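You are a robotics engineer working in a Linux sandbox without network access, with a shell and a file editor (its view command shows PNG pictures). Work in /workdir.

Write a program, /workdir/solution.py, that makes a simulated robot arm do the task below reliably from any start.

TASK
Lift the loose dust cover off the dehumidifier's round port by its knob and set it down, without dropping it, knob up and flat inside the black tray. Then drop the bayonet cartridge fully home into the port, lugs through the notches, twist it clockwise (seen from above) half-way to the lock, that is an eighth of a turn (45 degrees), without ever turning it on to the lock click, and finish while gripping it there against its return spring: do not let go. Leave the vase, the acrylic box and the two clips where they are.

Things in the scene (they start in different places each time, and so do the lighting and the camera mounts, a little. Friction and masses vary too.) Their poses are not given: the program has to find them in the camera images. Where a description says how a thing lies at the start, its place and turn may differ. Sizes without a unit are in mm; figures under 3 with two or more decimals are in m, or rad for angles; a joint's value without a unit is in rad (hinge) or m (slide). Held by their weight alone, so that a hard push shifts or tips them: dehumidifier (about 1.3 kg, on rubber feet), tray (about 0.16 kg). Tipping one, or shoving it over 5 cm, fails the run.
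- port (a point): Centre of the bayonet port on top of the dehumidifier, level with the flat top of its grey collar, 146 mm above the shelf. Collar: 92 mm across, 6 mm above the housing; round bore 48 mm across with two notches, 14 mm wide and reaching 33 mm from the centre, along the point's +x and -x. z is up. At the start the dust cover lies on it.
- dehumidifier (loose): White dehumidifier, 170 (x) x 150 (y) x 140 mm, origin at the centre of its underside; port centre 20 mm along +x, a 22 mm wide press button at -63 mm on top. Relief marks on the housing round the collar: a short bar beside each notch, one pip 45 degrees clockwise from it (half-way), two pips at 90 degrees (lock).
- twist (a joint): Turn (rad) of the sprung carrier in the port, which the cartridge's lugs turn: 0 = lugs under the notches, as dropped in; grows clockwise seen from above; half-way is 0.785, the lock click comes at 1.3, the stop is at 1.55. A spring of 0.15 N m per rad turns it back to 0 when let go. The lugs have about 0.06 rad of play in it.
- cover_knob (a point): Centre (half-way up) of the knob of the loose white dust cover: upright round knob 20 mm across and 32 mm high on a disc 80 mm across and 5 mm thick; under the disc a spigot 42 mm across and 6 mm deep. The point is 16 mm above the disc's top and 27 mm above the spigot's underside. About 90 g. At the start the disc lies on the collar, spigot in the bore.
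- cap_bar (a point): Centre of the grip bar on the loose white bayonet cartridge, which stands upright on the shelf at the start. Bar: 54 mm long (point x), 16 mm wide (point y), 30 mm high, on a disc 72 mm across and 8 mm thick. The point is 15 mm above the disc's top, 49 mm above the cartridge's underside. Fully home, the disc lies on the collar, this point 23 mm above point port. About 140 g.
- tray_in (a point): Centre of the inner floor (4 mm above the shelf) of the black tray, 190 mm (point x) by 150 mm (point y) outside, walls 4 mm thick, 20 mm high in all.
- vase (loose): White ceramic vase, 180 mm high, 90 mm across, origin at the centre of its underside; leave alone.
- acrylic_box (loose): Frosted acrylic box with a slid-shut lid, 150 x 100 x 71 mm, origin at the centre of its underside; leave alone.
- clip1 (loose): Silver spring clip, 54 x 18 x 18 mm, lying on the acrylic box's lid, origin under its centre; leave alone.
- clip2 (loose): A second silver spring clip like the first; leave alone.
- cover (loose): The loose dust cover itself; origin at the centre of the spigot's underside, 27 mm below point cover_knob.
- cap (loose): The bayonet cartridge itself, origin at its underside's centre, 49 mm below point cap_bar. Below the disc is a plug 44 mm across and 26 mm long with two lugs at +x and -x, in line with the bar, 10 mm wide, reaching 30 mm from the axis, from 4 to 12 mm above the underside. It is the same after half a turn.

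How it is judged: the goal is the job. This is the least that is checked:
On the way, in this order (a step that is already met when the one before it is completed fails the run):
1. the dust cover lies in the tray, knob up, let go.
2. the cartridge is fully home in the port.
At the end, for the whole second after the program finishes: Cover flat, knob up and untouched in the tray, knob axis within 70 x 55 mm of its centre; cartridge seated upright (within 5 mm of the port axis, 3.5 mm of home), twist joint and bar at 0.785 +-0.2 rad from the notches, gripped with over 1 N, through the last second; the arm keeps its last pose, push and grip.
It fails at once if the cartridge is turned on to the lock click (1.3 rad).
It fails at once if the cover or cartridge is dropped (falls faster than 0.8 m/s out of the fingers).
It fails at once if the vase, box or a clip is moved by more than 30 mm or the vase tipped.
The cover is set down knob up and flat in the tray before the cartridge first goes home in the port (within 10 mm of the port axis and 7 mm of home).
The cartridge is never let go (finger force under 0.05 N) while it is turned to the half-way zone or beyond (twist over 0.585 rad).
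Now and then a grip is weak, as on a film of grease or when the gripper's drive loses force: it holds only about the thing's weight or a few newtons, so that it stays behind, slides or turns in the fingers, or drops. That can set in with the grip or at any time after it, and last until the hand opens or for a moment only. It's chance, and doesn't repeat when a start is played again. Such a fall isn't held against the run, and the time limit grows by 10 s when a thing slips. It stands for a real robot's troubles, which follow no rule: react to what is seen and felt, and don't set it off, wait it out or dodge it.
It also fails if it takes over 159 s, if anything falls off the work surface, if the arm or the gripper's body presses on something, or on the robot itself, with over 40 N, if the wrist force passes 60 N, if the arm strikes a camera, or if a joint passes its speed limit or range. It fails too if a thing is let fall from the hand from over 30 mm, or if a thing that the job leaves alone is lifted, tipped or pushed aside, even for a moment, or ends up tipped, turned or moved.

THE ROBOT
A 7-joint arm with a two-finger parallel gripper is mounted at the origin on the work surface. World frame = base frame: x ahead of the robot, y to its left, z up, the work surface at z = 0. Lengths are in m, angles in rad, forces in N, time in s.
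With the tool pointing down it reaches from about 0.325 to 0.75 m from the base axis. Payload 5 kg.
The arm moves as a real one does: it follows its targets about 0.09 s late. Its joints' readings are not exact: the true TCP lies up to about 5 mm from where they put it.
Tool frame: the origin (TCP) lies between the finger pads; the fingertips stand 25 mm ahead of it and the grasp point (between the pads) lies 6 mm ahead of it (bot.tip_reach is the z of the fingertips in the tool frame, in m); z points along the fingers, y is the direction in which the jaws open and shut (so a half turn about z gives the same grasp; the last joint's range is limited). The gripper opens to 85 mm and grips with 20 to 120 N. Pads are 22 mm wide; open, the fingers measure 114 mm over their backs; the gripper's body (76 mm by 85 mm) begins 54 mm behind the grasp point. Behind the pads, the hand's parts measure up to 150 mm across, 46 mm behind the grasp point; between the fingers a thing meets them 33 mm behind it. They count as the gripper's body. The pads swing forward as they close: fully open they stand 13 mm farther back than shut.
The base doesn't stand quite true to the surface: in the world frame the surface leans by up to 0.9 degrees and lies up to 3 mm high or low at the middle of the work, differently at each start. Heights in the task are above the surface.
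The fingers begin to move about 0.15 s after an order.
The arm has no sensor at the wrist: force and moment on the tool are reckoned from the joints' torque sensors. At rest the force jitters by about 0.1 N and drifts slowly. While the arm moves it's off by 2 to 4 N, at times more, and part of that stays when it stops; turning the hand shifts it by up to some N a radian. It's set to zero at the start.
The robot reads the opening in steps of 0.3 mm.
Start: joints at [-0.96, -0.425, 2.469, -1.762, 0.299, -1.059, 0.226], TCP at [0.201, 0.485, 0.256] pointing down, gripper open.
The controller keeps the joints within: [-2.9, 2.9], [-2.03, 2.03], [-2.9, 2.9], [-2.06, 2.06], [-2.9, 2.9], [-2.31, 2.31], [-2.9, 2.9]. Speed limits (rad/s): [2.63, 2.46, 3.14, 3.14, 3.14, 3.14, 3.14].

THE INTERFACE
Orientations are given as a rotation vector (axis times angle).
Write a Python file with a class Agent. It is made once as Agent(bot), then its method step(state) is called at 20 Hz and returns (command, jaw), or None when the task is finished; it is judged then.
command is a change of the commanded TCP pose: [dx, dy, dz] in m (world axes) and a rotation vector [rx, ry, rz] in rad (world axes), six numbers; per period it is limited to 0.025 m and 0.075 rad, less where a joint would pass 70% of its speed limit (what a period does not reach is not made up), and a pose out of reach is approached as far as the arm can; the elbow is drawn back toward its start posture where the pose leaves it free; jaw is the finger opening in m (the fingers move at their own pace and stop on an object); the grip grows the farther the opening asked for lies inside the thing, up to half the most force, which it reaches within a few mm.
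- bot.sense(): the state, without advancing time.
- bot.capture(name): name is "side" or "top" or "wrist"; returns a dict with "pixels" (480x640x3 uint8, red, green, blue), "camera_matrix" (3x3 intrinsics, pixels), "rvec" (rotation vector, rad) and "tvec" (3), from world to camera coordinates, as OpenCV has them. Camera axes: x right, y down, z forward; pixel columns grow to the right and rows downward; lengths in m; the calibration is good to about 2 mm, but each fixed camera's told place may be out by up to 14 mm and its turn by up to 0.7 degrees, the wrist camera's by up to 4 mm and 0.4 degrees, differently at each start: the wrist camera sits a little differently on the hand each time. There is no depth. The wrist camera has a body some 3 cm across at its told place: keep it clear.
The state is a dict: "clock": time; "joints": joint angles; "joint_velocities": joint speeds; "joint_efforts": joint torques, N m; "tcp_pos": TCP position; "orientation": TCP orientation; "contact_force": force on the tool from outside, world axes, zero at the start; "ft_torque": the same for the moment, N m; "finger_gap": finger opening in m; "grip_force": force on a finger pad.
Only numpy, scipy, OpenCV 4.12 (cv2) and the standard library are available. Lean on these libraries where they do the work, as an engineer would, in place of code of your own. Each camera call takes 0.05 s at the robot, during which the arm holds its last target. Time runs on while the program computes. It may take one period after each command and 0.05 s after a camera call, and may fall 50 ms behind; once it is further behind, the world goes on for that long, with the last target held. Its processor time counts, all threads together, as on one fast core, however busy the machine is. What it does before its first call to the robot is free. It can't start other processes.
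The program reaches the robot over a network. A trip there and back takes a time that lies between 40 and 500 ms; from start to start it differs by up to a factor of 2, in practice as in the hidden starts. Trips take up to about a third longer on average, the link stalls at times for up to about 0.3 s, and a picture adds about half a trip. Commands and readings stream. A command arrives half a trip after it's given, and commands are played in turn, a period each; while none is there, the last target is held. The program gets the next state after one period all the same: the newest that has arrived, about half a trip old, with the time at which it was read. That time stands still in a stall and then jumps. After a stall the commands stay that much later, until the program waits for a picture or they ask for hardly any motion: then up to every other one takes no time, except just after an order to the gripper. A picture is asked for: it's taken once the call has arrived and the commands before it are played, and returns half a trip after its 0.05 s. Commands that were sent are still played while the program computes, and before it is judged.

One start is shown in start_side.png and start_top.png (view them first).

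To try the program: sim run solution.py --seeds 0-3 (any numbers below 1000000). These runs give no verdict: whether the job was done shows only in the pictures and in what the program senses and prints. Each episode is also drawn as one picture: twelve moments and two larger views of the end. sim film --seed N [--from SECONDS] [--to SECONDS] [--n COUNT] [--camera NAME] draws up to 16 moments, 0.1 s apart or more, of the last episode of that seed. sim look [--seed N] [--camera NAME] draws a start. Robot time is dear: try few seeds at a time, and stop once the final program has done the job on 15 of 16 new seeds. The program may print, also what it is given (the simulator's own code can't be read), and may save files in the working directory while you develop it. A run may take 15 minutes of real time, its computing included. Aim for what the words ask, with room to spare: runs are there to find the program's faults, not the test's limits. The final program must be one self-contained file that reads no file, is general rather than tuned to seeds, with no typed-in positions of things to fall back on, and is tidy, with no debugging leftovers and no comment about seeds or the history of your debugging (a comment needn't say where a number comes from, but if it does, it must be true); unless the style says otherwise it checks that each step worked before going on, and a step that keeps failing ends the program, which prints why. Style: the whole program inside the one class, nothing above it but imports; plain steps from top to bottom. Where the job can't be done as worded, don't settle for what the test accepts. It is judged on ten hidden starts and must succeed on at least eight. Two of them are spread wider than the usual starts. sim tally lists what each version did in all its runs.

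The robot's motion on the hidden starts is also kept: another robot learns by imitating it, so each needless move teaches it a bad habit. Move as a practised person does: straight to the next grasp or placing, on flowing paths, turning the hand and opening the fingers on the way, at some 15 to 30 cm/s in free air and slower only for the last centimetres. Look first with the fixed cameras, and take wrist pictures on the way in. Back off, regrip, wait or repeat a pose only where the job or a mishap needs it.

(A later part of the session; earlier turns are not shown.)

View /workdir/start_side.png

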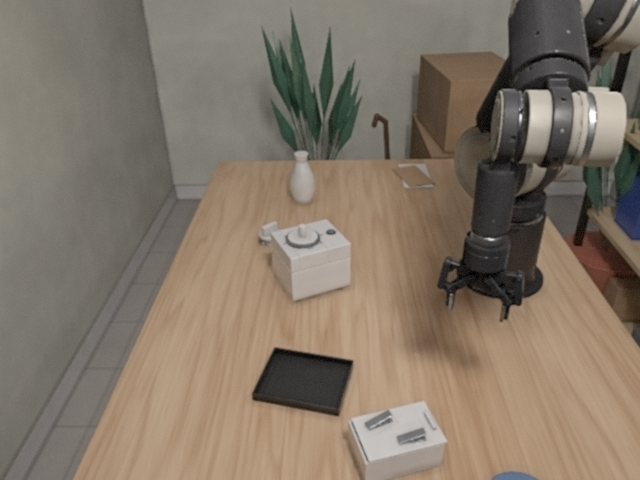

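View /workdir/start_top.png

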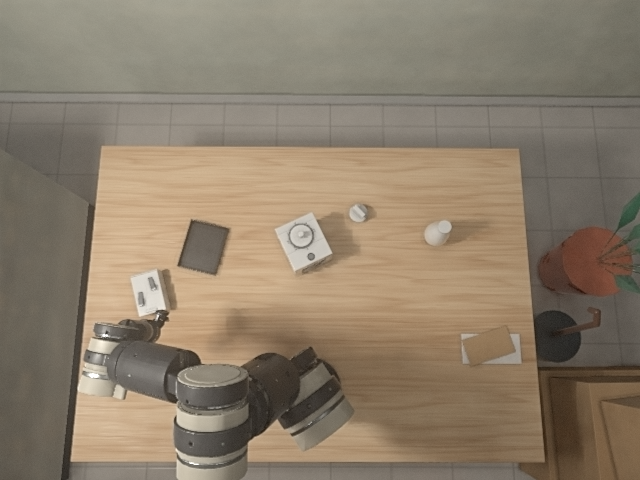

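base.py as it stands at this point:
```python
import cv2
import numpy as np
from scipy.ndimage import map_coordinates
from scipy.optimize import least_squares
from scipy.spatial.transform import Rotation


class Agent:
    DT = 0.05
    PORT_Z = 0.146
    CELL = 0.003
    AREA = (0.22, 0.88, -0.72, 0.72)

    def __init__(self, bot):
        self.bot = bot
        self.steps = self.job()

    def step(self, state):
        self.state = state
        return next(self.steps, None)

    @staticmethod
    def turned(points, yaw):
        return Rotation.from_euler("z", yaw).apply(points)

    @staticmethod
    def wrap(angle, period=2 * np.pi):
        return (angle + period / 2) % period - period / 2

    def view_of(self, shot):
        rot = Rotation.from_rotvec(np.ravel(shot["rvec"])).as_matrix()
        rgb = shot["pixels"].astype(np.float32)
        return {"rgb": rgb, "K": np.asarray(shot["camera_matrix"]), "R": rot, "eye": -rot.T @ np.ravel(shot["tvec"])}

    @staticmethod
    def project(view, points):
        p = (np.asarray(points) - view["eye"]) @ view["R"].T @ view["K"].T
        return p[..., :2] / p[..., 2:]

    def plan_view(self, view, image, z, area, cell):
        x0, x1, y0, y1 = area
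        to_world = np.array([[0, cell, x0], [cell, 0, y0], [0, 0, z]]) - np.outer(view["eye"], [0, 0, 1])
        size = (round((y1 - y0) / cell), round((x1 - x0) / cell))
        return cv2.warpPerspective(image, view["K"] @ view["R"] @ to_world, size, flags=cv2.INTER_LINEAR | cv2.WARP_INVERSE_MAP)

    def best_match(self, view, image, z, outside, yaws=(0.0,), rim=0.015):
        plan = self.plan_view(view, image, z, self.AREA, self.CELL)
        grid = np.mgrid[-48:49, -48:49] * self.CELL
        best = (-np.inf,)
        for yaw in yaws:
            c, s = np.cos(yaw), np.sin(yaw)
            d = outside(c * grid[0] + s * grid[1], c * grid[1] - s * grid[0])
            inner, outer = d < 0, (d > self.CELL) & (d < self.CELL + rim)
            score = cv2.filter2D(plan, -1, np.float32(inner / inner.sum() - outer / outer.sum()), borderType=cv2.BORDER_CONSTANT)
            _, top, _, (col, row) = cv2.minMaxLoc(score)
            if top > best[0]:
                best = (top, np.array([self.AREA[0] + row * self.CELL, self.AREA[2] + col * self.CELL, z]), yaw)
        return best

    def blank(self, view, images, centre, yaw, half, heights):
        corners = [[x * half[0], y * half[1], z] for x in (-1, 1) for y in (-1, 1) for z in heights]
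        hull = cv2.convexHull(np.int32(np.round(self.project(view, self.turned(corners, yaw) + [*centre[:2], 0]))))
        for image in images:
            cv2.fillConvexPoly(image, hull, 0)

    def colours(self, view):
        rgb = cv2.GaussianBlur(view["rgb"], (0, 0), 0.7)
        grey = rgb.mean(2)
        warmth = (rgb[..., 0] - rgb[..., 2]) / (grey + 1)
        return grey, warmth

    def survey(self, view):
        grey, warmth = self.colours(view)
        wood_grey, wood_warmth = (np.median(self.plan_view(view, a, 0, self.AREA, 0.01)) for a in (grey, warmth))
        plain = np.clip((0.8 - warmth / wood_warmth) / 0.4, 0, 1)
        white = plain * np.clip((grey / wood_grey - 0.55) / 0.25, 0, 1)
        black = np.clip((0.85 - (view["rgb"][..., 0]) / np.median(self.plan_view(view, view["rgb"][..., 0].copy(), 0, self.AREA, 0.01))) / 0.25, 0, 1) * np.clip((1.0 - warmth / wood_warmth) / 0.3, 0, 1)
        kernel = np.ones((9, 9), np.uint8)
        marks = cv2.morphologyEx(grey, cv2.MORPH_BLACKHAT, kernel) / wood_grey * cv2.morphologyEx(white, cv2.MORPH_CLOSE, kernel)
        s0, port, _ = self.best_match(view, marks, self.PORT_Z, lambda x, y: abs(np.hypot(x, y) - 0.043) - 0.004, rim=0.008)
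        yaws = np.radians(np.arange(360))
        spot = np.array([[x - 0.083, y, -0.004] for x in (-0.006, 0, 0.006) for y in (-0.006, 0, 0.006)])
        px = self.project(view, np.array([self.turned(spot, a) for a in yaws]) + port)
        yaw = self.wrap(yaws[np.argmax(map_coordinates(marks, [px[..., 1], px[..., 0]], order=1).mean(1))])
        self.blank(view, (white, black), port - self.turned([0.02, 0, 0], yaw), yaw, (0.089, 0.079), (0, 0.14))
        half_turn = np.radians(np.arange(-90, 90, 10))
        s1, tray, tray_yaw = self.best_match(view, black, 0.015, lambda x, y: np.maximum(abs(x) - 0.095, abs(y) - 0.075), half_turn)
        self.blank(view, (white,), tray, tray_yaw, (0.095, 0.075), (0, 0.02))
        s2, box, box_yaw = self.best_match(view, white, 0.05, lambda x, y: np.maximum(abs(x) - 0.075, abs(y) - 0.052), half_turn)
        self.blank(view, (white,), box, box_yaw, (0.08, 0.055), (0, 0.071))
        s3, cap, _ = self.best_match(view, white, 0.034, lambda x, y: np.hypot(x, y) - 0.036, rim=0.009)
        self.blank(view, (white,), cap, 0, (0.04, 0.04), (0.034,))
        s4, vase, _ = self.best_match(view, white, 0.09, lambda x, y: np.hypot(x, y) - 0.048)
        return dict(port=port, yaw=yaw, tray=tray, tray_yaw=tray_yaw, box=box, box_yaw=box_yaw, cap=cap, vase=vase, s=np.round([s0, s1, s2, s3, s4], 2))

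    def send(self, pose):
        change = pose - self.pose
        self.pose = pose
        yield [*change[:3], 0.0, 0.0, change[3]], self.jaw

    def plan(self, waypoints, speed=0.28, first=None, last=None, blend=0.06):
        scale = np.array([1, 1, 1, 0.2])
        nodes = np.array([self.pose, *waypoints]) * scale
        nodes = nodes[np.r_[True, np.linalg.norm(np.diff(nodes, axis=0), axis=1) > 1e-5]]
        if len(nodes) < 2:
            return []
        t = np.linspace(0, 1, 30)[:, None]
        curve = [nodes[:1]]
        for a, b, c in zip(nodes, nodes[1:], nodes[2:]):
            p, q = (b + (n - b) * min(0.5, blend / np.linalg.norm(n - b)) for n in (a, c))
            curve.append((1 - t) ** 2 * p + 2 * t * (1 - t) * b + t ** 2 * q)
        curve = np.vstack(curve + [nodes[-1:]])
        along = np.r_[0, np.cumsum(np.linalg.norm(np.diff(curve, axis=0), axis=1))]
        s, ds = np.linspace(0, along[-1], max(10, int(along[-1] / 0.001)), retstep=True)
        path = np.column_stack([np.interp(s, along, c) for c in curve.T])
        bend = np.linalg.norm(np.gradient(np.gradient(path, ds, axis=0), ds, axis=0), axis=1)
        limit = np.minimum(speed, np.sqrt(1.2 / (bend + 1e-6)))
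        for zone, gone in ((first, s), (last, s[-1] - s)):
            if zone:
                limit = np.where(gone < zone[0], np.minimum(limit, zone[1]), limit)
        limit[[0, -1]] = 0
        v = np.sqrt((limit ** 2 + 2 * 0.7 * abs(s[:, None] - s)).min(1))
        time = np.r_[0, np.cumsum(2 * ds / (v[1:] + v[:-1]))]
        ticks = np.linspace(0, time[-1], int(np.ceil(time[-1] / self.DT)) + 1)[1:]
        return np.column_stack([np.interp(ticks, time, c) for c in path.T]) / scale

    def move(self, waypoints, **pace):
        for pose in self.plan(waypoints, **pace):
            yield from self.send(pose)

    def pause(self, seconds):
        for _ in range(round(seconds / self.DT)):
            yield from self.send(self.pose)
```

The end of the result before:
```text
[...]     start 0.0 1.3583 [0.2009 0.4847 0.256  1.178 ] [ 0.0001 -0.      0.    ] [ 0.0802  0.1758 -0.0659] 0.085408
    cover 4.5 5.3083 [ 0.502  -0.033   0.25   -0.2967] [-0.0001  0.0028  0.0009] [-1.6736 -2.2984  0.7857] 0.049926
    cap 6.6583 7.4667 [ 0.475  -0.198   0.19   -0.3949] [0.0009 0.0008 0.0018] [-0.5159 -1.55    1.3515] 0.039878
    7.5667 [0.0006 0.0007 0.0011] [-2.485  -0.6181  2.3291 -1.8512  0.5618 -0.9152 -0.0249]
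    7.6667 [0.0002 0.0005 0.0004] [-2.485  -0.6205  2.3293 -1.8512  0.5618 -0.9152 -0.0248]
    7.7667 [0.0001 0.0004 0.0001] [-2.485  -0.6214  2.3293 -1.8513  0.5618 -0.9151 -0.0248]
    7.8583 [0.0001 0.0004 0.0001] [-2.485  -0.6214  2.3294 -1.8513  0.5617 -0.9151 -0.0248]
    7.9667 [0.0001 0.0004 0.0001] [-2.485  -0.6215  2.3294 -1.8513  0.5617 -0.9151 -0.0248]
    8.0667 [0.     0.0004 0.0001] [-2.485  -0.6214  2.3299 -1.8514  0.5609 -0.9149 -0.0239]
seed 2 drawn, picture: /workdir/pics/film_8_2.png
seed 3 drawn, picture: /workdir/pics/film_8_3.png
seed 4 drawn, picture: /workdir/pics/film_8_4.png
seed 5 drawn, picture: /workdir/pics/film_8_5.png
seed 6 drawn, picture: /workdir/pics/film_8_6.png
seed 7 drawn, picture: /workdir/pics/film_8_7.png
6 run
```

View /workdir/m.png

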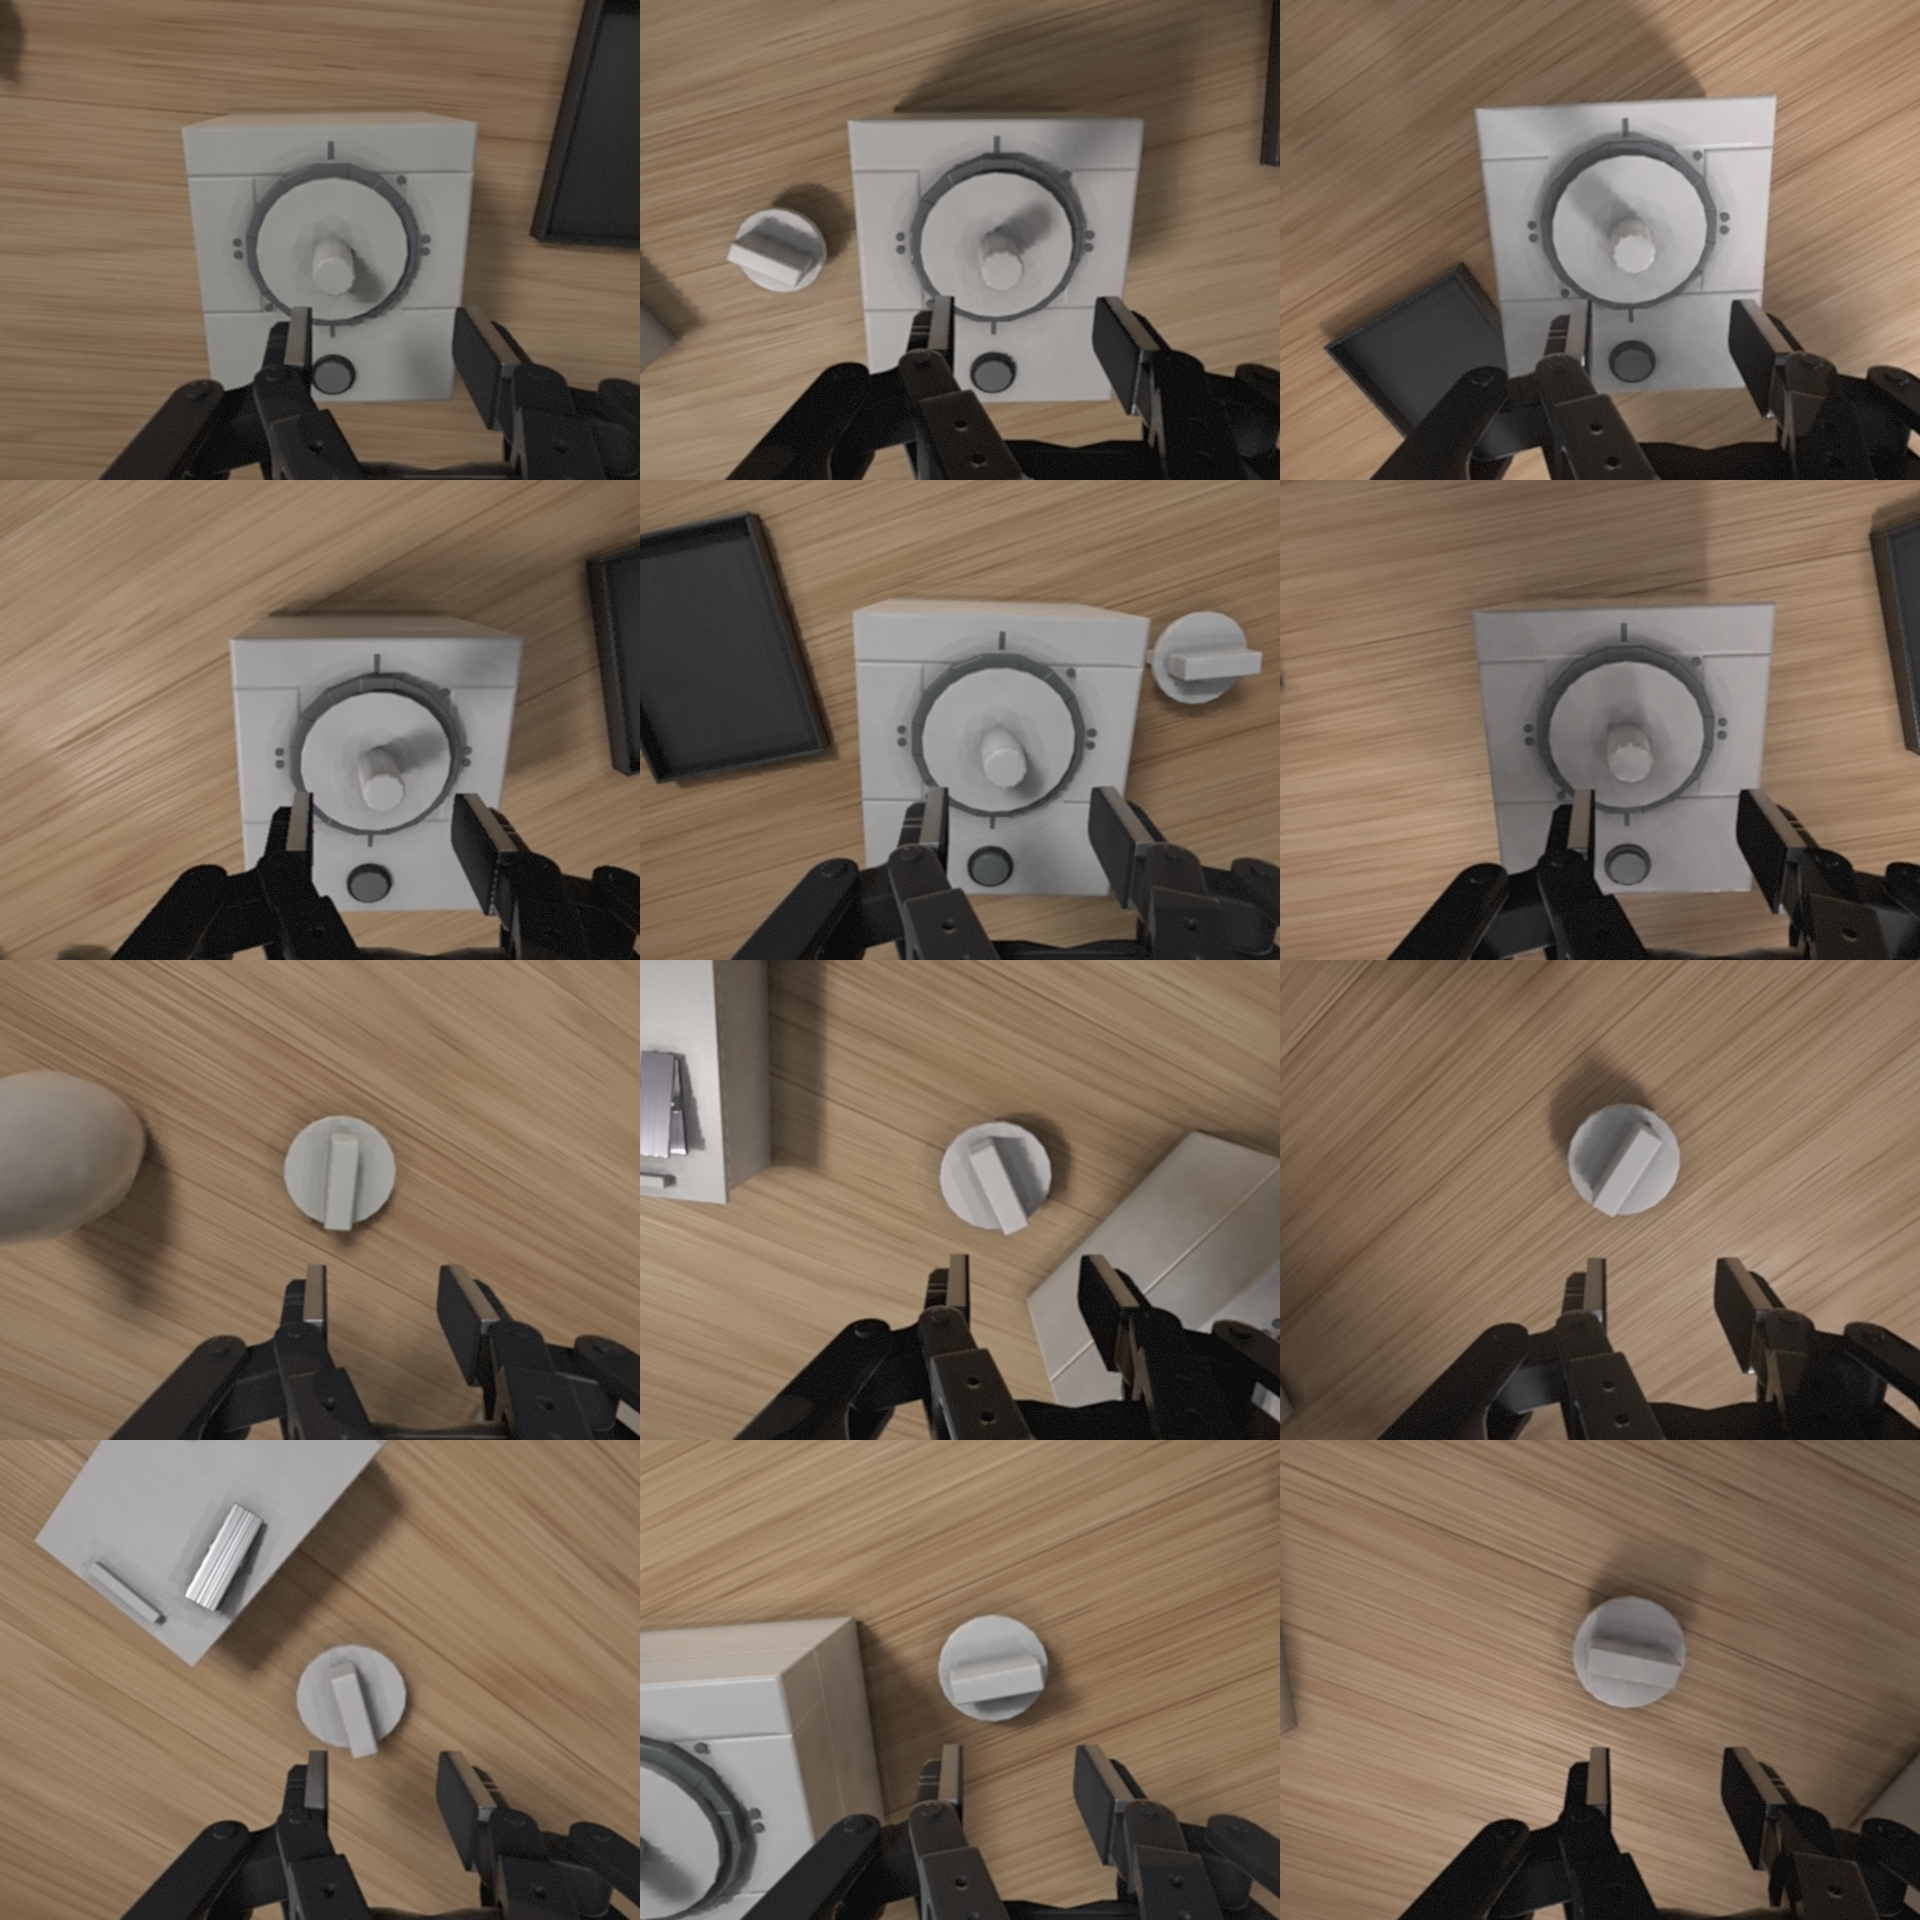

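```bash
cd /workdir; cat >> base.py <<'E'

    @staticmethod
    def line(a, b, sign=0, n=16):
        a, b = np.array(a, float), np.array(b, float)
        points = a + np.linspace(0.1, 0.9, n)[:, None] * (b - a)
        return np.column_stack([points, np.tile((b - a) / np.linalg.norm(b - a), (n, 1)), np.full(n, sign)])

    def rectangle(self, x0, x1, y, z, sign=0, spacing=0.004):
        corners = np.array([[x0, -y, z], [x1, -y, z], [x1, y, z], [x0, y, z]])
        return np.vstack([self.line(a, b, sign, int(np.linalg.norm(b - a) / spacing)) for a, b in zip(corners, np.roll(corners, -1, 0))])

    def rim(self, view, pose, radius, top, bottom, sign=0, n=90, x=0.0):
        a = np.linspace(0, 2 * np.pi, n, endpoint=False)
        c, s = np.cos(a), np.sin(a)
        eye = self.turned(view["eye"] - pose[:3], -pose[3])
        z = np.where(c * (eye[0] - x) + s * eye[1] > radius, bottom, top)
        return np.column_stack([x + radius * c, radius * s, z, -s, c, 0 * a, np.full(n, sign)])

    def fit(self, view, edges, pose, reaches=(8, 4, 2), free=(0, 1, 2, 3)):
        pose, free = np.array(pose, float), list(free)
        for reach in reaches:
            px = self.project(view, self.turned(edges[:, :3], pose[3]) + pose[:3])
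            along = self.project(view, self.turned(edges[:, :3] + 1e-4 * edges[:, 3:6], pose[3]) + pose[:3]) - px
            normal = along[:, ::-1] * [-1, 1] / np.linalg.norm(along, axis=1, keepdims=True)
            offsets = np.arange(-reach - 1, reach + 1.1, 0.5)
            at = np.float32(px[:, None] + offsets[:, None] * normal[:, None])
            profile = cv2.remap(view["smooth"], at, None, cv2.INTER_LINEAR, borderMode=cv2.BORDER_REPLICATE)
            slope = profile[:, 2:] - profile[:, :-2]
            strength = np.where(edges[:, 6:] == 0, np.linalg.norm(slope, axis=2) / 3 ** 0.5, -edges[:, 6:] * slope.mean(2))
            rows, k = np.arange(len(px)), strength[:, 1:-1].argmax(1) + 1
            a, b, c = (strength[rows, k + i] for i in (-1, 0, 1))
            seen = (b > 1.5) & (b >= a) & (b >= c)
            found = px + normal * (offsets[k + 1] + 0.25 * (c - a) / np.maximum(2 * b - a - c, 1e-3))[:, None]
            if seen.sum() < 10:
                return pose, 0.0

            def misfit(values):
                pose[free] = values
                return ((self.project(view, self.turned(edges[seen, :3], pose[3]) + pose[:3]) - found[seen]) * normal[seen]).sum(1)

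            result = least_squares(misfit, pose[free], loss="cauchy", f_scale=reach / 4, x_scale="jac", max_nfev=15)
            pose[free] = result.x
        self.dbg.append((found[seen], result.fun, edges[seen]))
        return pose, np.sum(abs(result.fun) < 1.0) / len(edges)
E
sed -i 's|return {"rgb": rgb, |return {"rgb": rgb, "smooth": cv2.GaussianBlur(rgb, (0, 0), 0.8), |; s|    DT = 0.05|    DT = 0.05\n    dbg = []|' base.py
cat > t_w.py <<'E'
import cv2,numpy as np,pickle,glob,time
from base import *
np.set_printoptions(precision=2,suppress=True,linewidth=200)
a=Agent.__new__(Agent)
def draw(v,box,z=3):
    x0,y0,w,h=box
    im=cv2.resize((255*(v['rgb'][y0:y0+h,x0:x0+w,::-1]/255)**.8).astype('uint8'),None,fx=z,fy=z,interpolation=cv2.INTER_CUBIC)
    for f,r,e in a.dbg:
        for p,q in zip(f,r): cv2.circle(im,tuple(np.int32(np.round((p-[x0,y0]+.5)*z-.5))),1,(0,255,0) if abs(q)<1 else (0,0,255),-1)
    a.dbg.clear(); return im
O=[];O2=[]
for f in sorted(glob.glob('data/a_*')):
    D=pickle.load(open(f,'rb')); s=D['start']; v=a.view_of(s); hand=s['pose']
    g=s['state']['finger_gap']/2; t=-0.012
    E=np.vstack([a.line([.011,g,t],[-.011,g,t],-1),a.line([-.011,g,t],[-.011,g,t+.028],-1),a.line([-.011,-g,t],[.011,-g,t],-1),a.line([-.011,-g,t+.028],[-.011,-g,t],-1)])
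    E[:,3:6]*=-1
    p,q=a.fit(v,E,hand,(20,8,3,2))
    off=a.turned(p[:3]-hand[:3],-hand[3])
    print('fing',off*1000,np.degrees(p[3]-hand[3]),q,a.dbg[-1][1].std())
    O.append(draw(v,(200,310,400,170),2))
    s=D['cover']; v=a.view_of(s); v['eye']-=a.turned(off,s['pose'][3])
    r=D['r']; p=np.r_[r['port'],r['yaw']]
    E=np.vstack([a.rim(v,p,.046,0,-.006,-1)])
    p,q=a.fit(v,E,p,(25,10,4,2),(0,1,2)); print('collar',(p[:3]-r['port'])*1000,q)
    c,q=a.fit(v,a.rim(v,p,.04,.005,0,1),p,(8,4,2),(0,1,2)); print('cover ',(c[:3]-r['port'])*1000,q)
    h,q=a.fit(v,a.rectangle(-.105,.065,.075,-.006),p,(8,4,2)); print('house ',(h[:3]-r['port'])*1000,np.degrees(h[3]-r['yaw']),q)
    O2.append(draw(v,(170,90,380,350),1.7))
cv2.imwrite('m.png',np.vstack([np.hstack(O[i:i+2]) for i in (0,2,4)]))
cv2.imwrite('m2.png',np.vstack([np.hstack(O2[i:i+3]) for i in (0,3)]))
E
python3 t_w.py
```

View /workdir/m.png

View /workdir/m2.png

```text
fing [0.78 0.34 2.35] 0.1764869729941684 0.96875 0.36893495646654406
collar [-0.92 14.29 -0.77] 0.6555555555555556
cover  [-2.54 14.32 -5.01] 0.9222222222222223
house  [-1.78 15.7  -5.97] 0.9955861429970532 0.6075949367088608
fing [ 3.2  -0.35 -0.9 ] -0.11871193309653749 0.9375 0.40071058193167597
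collar [ 4.54 -0.25  7.93] 0.36666666666666664
cover  [ 0.38  1.59 -1.61] 0.9333333333333333
house  [1.52 2.01 0.06] 0.13667614796171582 0.7848101265822784
fing [ 1.29  0.55 -2.37] 0.4863088436346632 0.9375 0.36039238039782456
collar [13.53 -1.67  5.18] 0.8333333333333334
cover  [12.29 -1.29  1.67] 1.0
house  [12.75 -1.51  3.53] 2.282201914892208 0.7848101265822784
fing [-2.54 -0.06  0.55] -0.16699384671115597 0.984375 0.3457096613485559
collar [-14.36  -4.62   3.1 ] 0.6
cover  [-17.47  -3.54  -2.77] 0.8222222222222222
house  [-15.24  -3.68   0.44] -0.08442966297826639 0.7911392405063291
fing [0.59 1.56 1.83] 0.20797810719151882 0.96875 0.3275550961419449
collar [-4.54  0.35  3.3 ] 0.8111111111111111
cover  [-5.92  0.45 -0.35] 0.9777777777777777
house  [-4.65  0.76  1.03] -1.5543759056216766 0.6518987341772152
fing [ 0.56 -0.67  3.58] 0.3892531191312369 0.96875 0.3385113718775915
collar [1.24 7.29 4.77] 0.8222222222222222
cover  [-0.76  7.31 -0.09] 0.9444444444444444
house  [-0.51  7.76  2.53] 1.4039096054350404 0.7278481012658228
```

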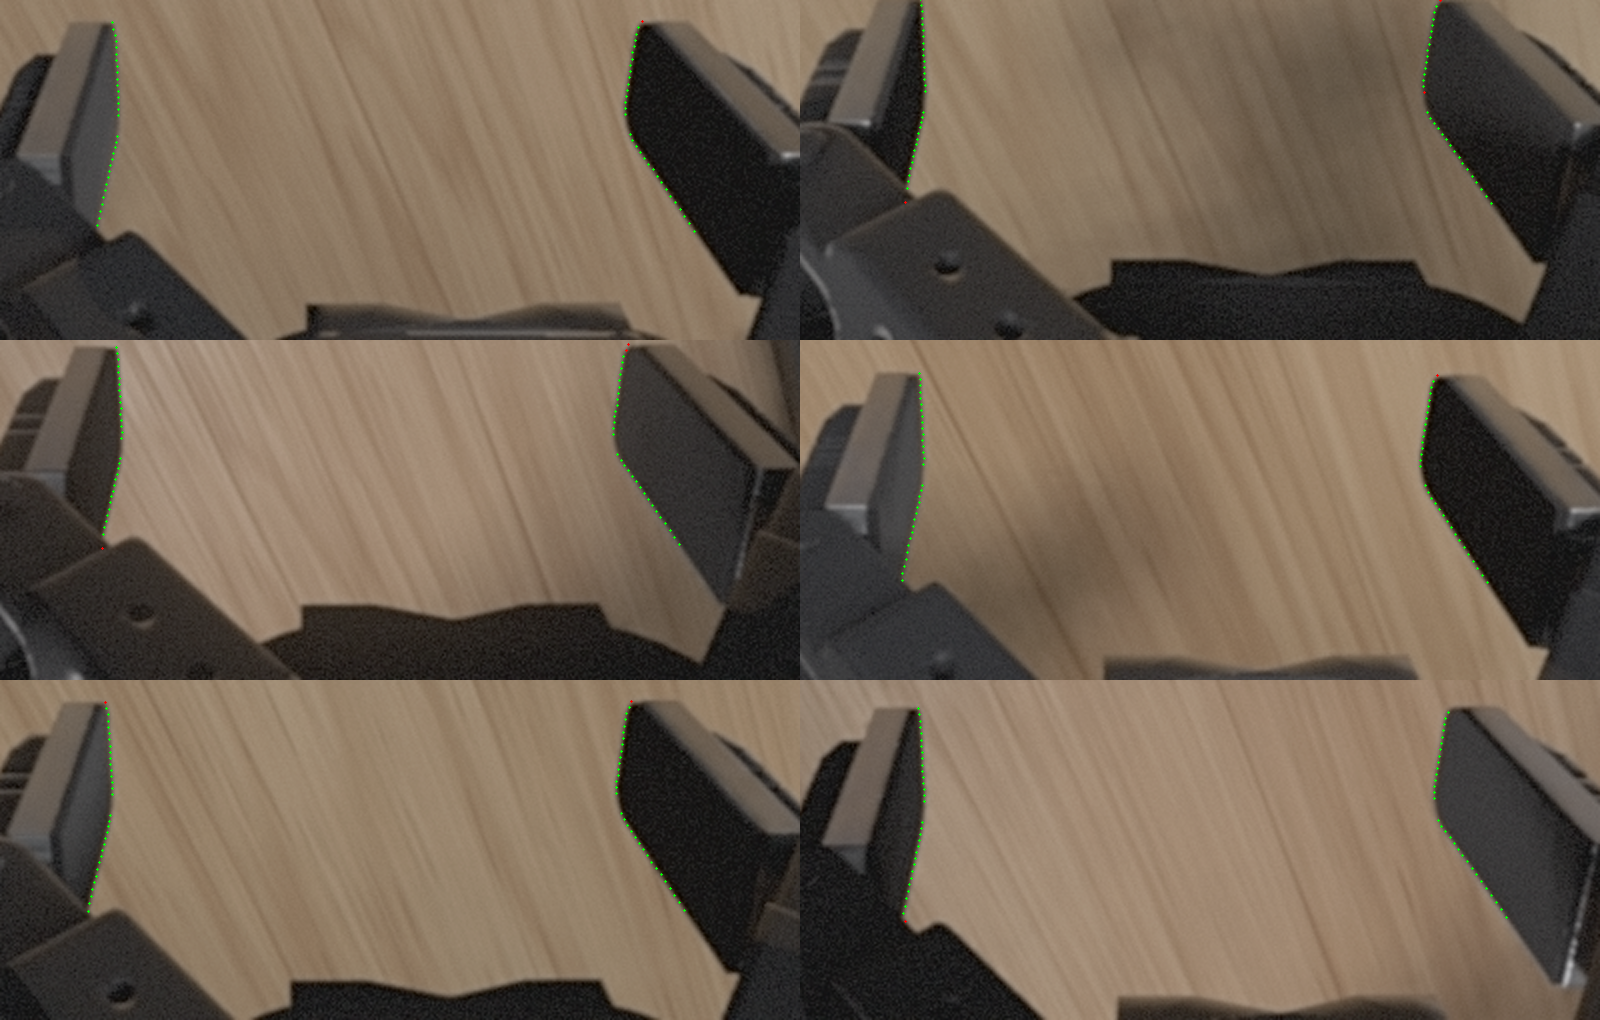

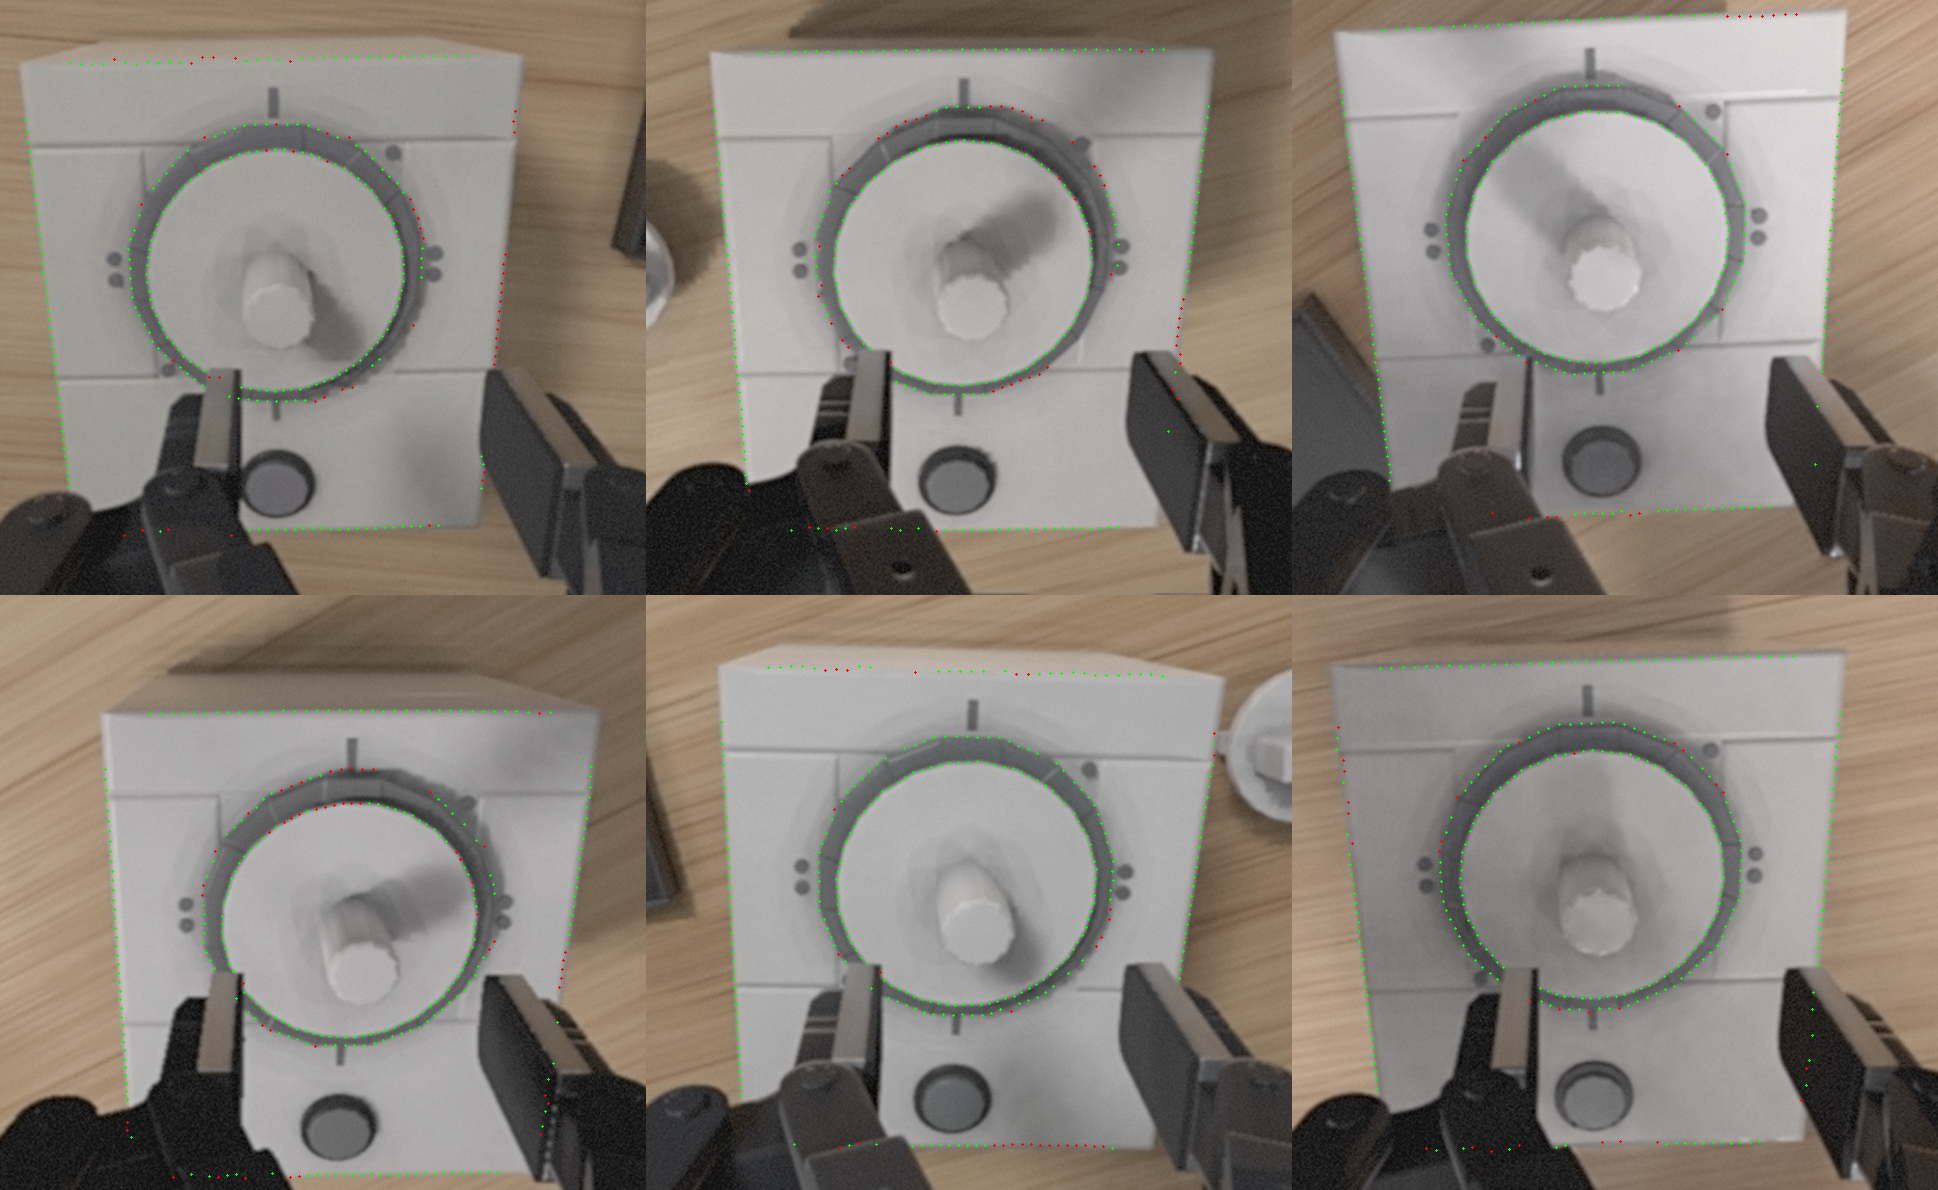

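```bash
cd /workdir; cat > util.py <<'E'
import cv2,numpy as np,pickle,glob,time
np.set_printoptions(precision=2,suppress=True,linewidth=200)
def draw(a,v,box,z=3):
    x0,y0,w,h=box
    im=cv2.resize((255*(v['rgb'][y0:y0+h,x0:x0+w,::-1]/255)**.8).astype('uint8'),None,fx=z,fy=z,interpolation=cv2.INTER_CUBIC)
    for f,r,e in a.dbg:
        for p,q in zip(f,r): cv2.circle(im,tuple(np.int32(np.round((p-[x0,y0]+.5)*z-.5))),1,(0,255,0) if abs(q)<1 else (0,0,255),-1)
    a.dbg.clear(); return im
def grid(O,n):
    O=O+[O[0]*0]*(-len(O)%n)
    return np.vstack([np.hstack(O[i:i+n]) for i in range(0,len(O),n)])
def calib(a,s):
    v=a.view_of(s); hand=s['pose']
    g=s['state']['finger_gap']/2; t=-0.012
    E=np.vstack([a.line([.011,g,t],[-.011,g,t],-1),a.line([-.011,g,t],[-.011,g,t+.028],-1),a.line([-.011,-g,t],[.011,-g,t],-1),a.line([-.011,-g,t+.028],[-.011,-g,t],-1)])
    E[:,3:6]*=-1
    p,q=a.fit(v,E,hand,(20,8,3,2)); a.dbg.clear()
    return a.turned(p[:3]-hand[:3],-hand[3])
E
cat > t_w2.py <<'E'
from util import *
from base import *
a=Agent.__new__(Agent)
A=[];O=[]
for f in sorted(glob.glob('data/a_*')):
    D=pickle.load(open(f,'rb')); off=calib(a,D['start'])
    s=D['cover']; v=a.view_of(s); v['eye']-=a.turned(off,s['pose'][3])
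    r=D['r']; p=np.r_[r['port'],r['yaw']]
    p,q=a.fit(v,a.rim(v,p,.046,0,-.006,-1),p,(25,10,4,2),(0,1,2))
    h,q=a.fit(v,a.rectangle(-.105,.065,.075,-.006),p,(8,4,2))
    g=np.mgrid[-110:70.01:.2,-80:80.01:.2].reshape(2,-1).T/1000
    px=a.project(v,a.turned(np.c_[g,np.full(len(g),-.006)],h[3])+h[:3]).reshape(901,801,2)
    A.append(cv2.remap(v['rgb'].mean(2),np.float32(px),None,cv2.INTER_CUBIC)); A[-1]/=np.median(A[-1])
    a.dbg.clear()
    s=D['cap']; v=a.view_of(s); v['eye']-=a.turned(off,s['pose'][3])
    p=np.r_[r['cap'],0]
    p,q=a.fit(v,a.rim(v,p,.036,0,-.008),p,(25,10,4,2),(0,1,2)); print((p[:3]-r['cap'])*1000,q)
    O.append(draw(a,v,(260,130,190,190),3))
M=np.median(A,0)
cv2.imwrite('m.png',np.uint8(np.clip(M*190,0,255)))
cv2.imwrite('m2.png',grid(O,3))
n,l,st,c=cv2.connectedComponentsWithStats(np.uint8(M<.78))
for i in range(1,n):
    if 60<st[i,4]<15000: print('x %.2f y %.2f  dx %.1f dy %.1f'%(c[i,1]*.2-110,c[i,0]*.2-80,st[i,3]*.2,st[i,2]*.2))
E
python3 t_w2.py
```

View /workdir/m.png

View /workdir/m2.png

```text
[-0.32 13.55 -3.51] 0.9222222222222223
[-0.06 -0.2  -2.47] 0.8555555555555555
[12.91 -4.33  0.38] 0.9333333333333333
[ 6.08 12.06 38.46] 0.3
[-6.92  0.66 -5.8 ] 0.9777777777777777
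[ 3.84  6.65 -1.07] 0.9555555555555556
x -24.43 y -77.56  dx 3.2 dy 2.8
x 12.14 y -77.98  dx 61.4 dy 4.6
x -4.15 y -13.15  dx 8.8 dy 7.0
x -4.28 y 51.38  dx 5.4 dy 5.0
x 3.05 y 51.34  dx 5.0 dy 5.0
x 5.17 y -2.63  dx 2.6 dy 6.8
x 6.30 y 78.24  dx 3.0 dy 4.2
x 18.74 y 77.90  dx 2.4 dy 4.2
x 36.16 y -37.55  dx 6.2 dy 5.8
x 63.85 y -73.25  dx 21.2 dy 28.6
x 67.85 y 18.50  dx 4.8 dy 82.8
x 66.76 y -36.11  dx 2.0 dy 5.4
x 67.36 y -24.85  dx 3.6 dy 9.0
x 69.15 y 63.69  dx 2.2 dy 17.2
```

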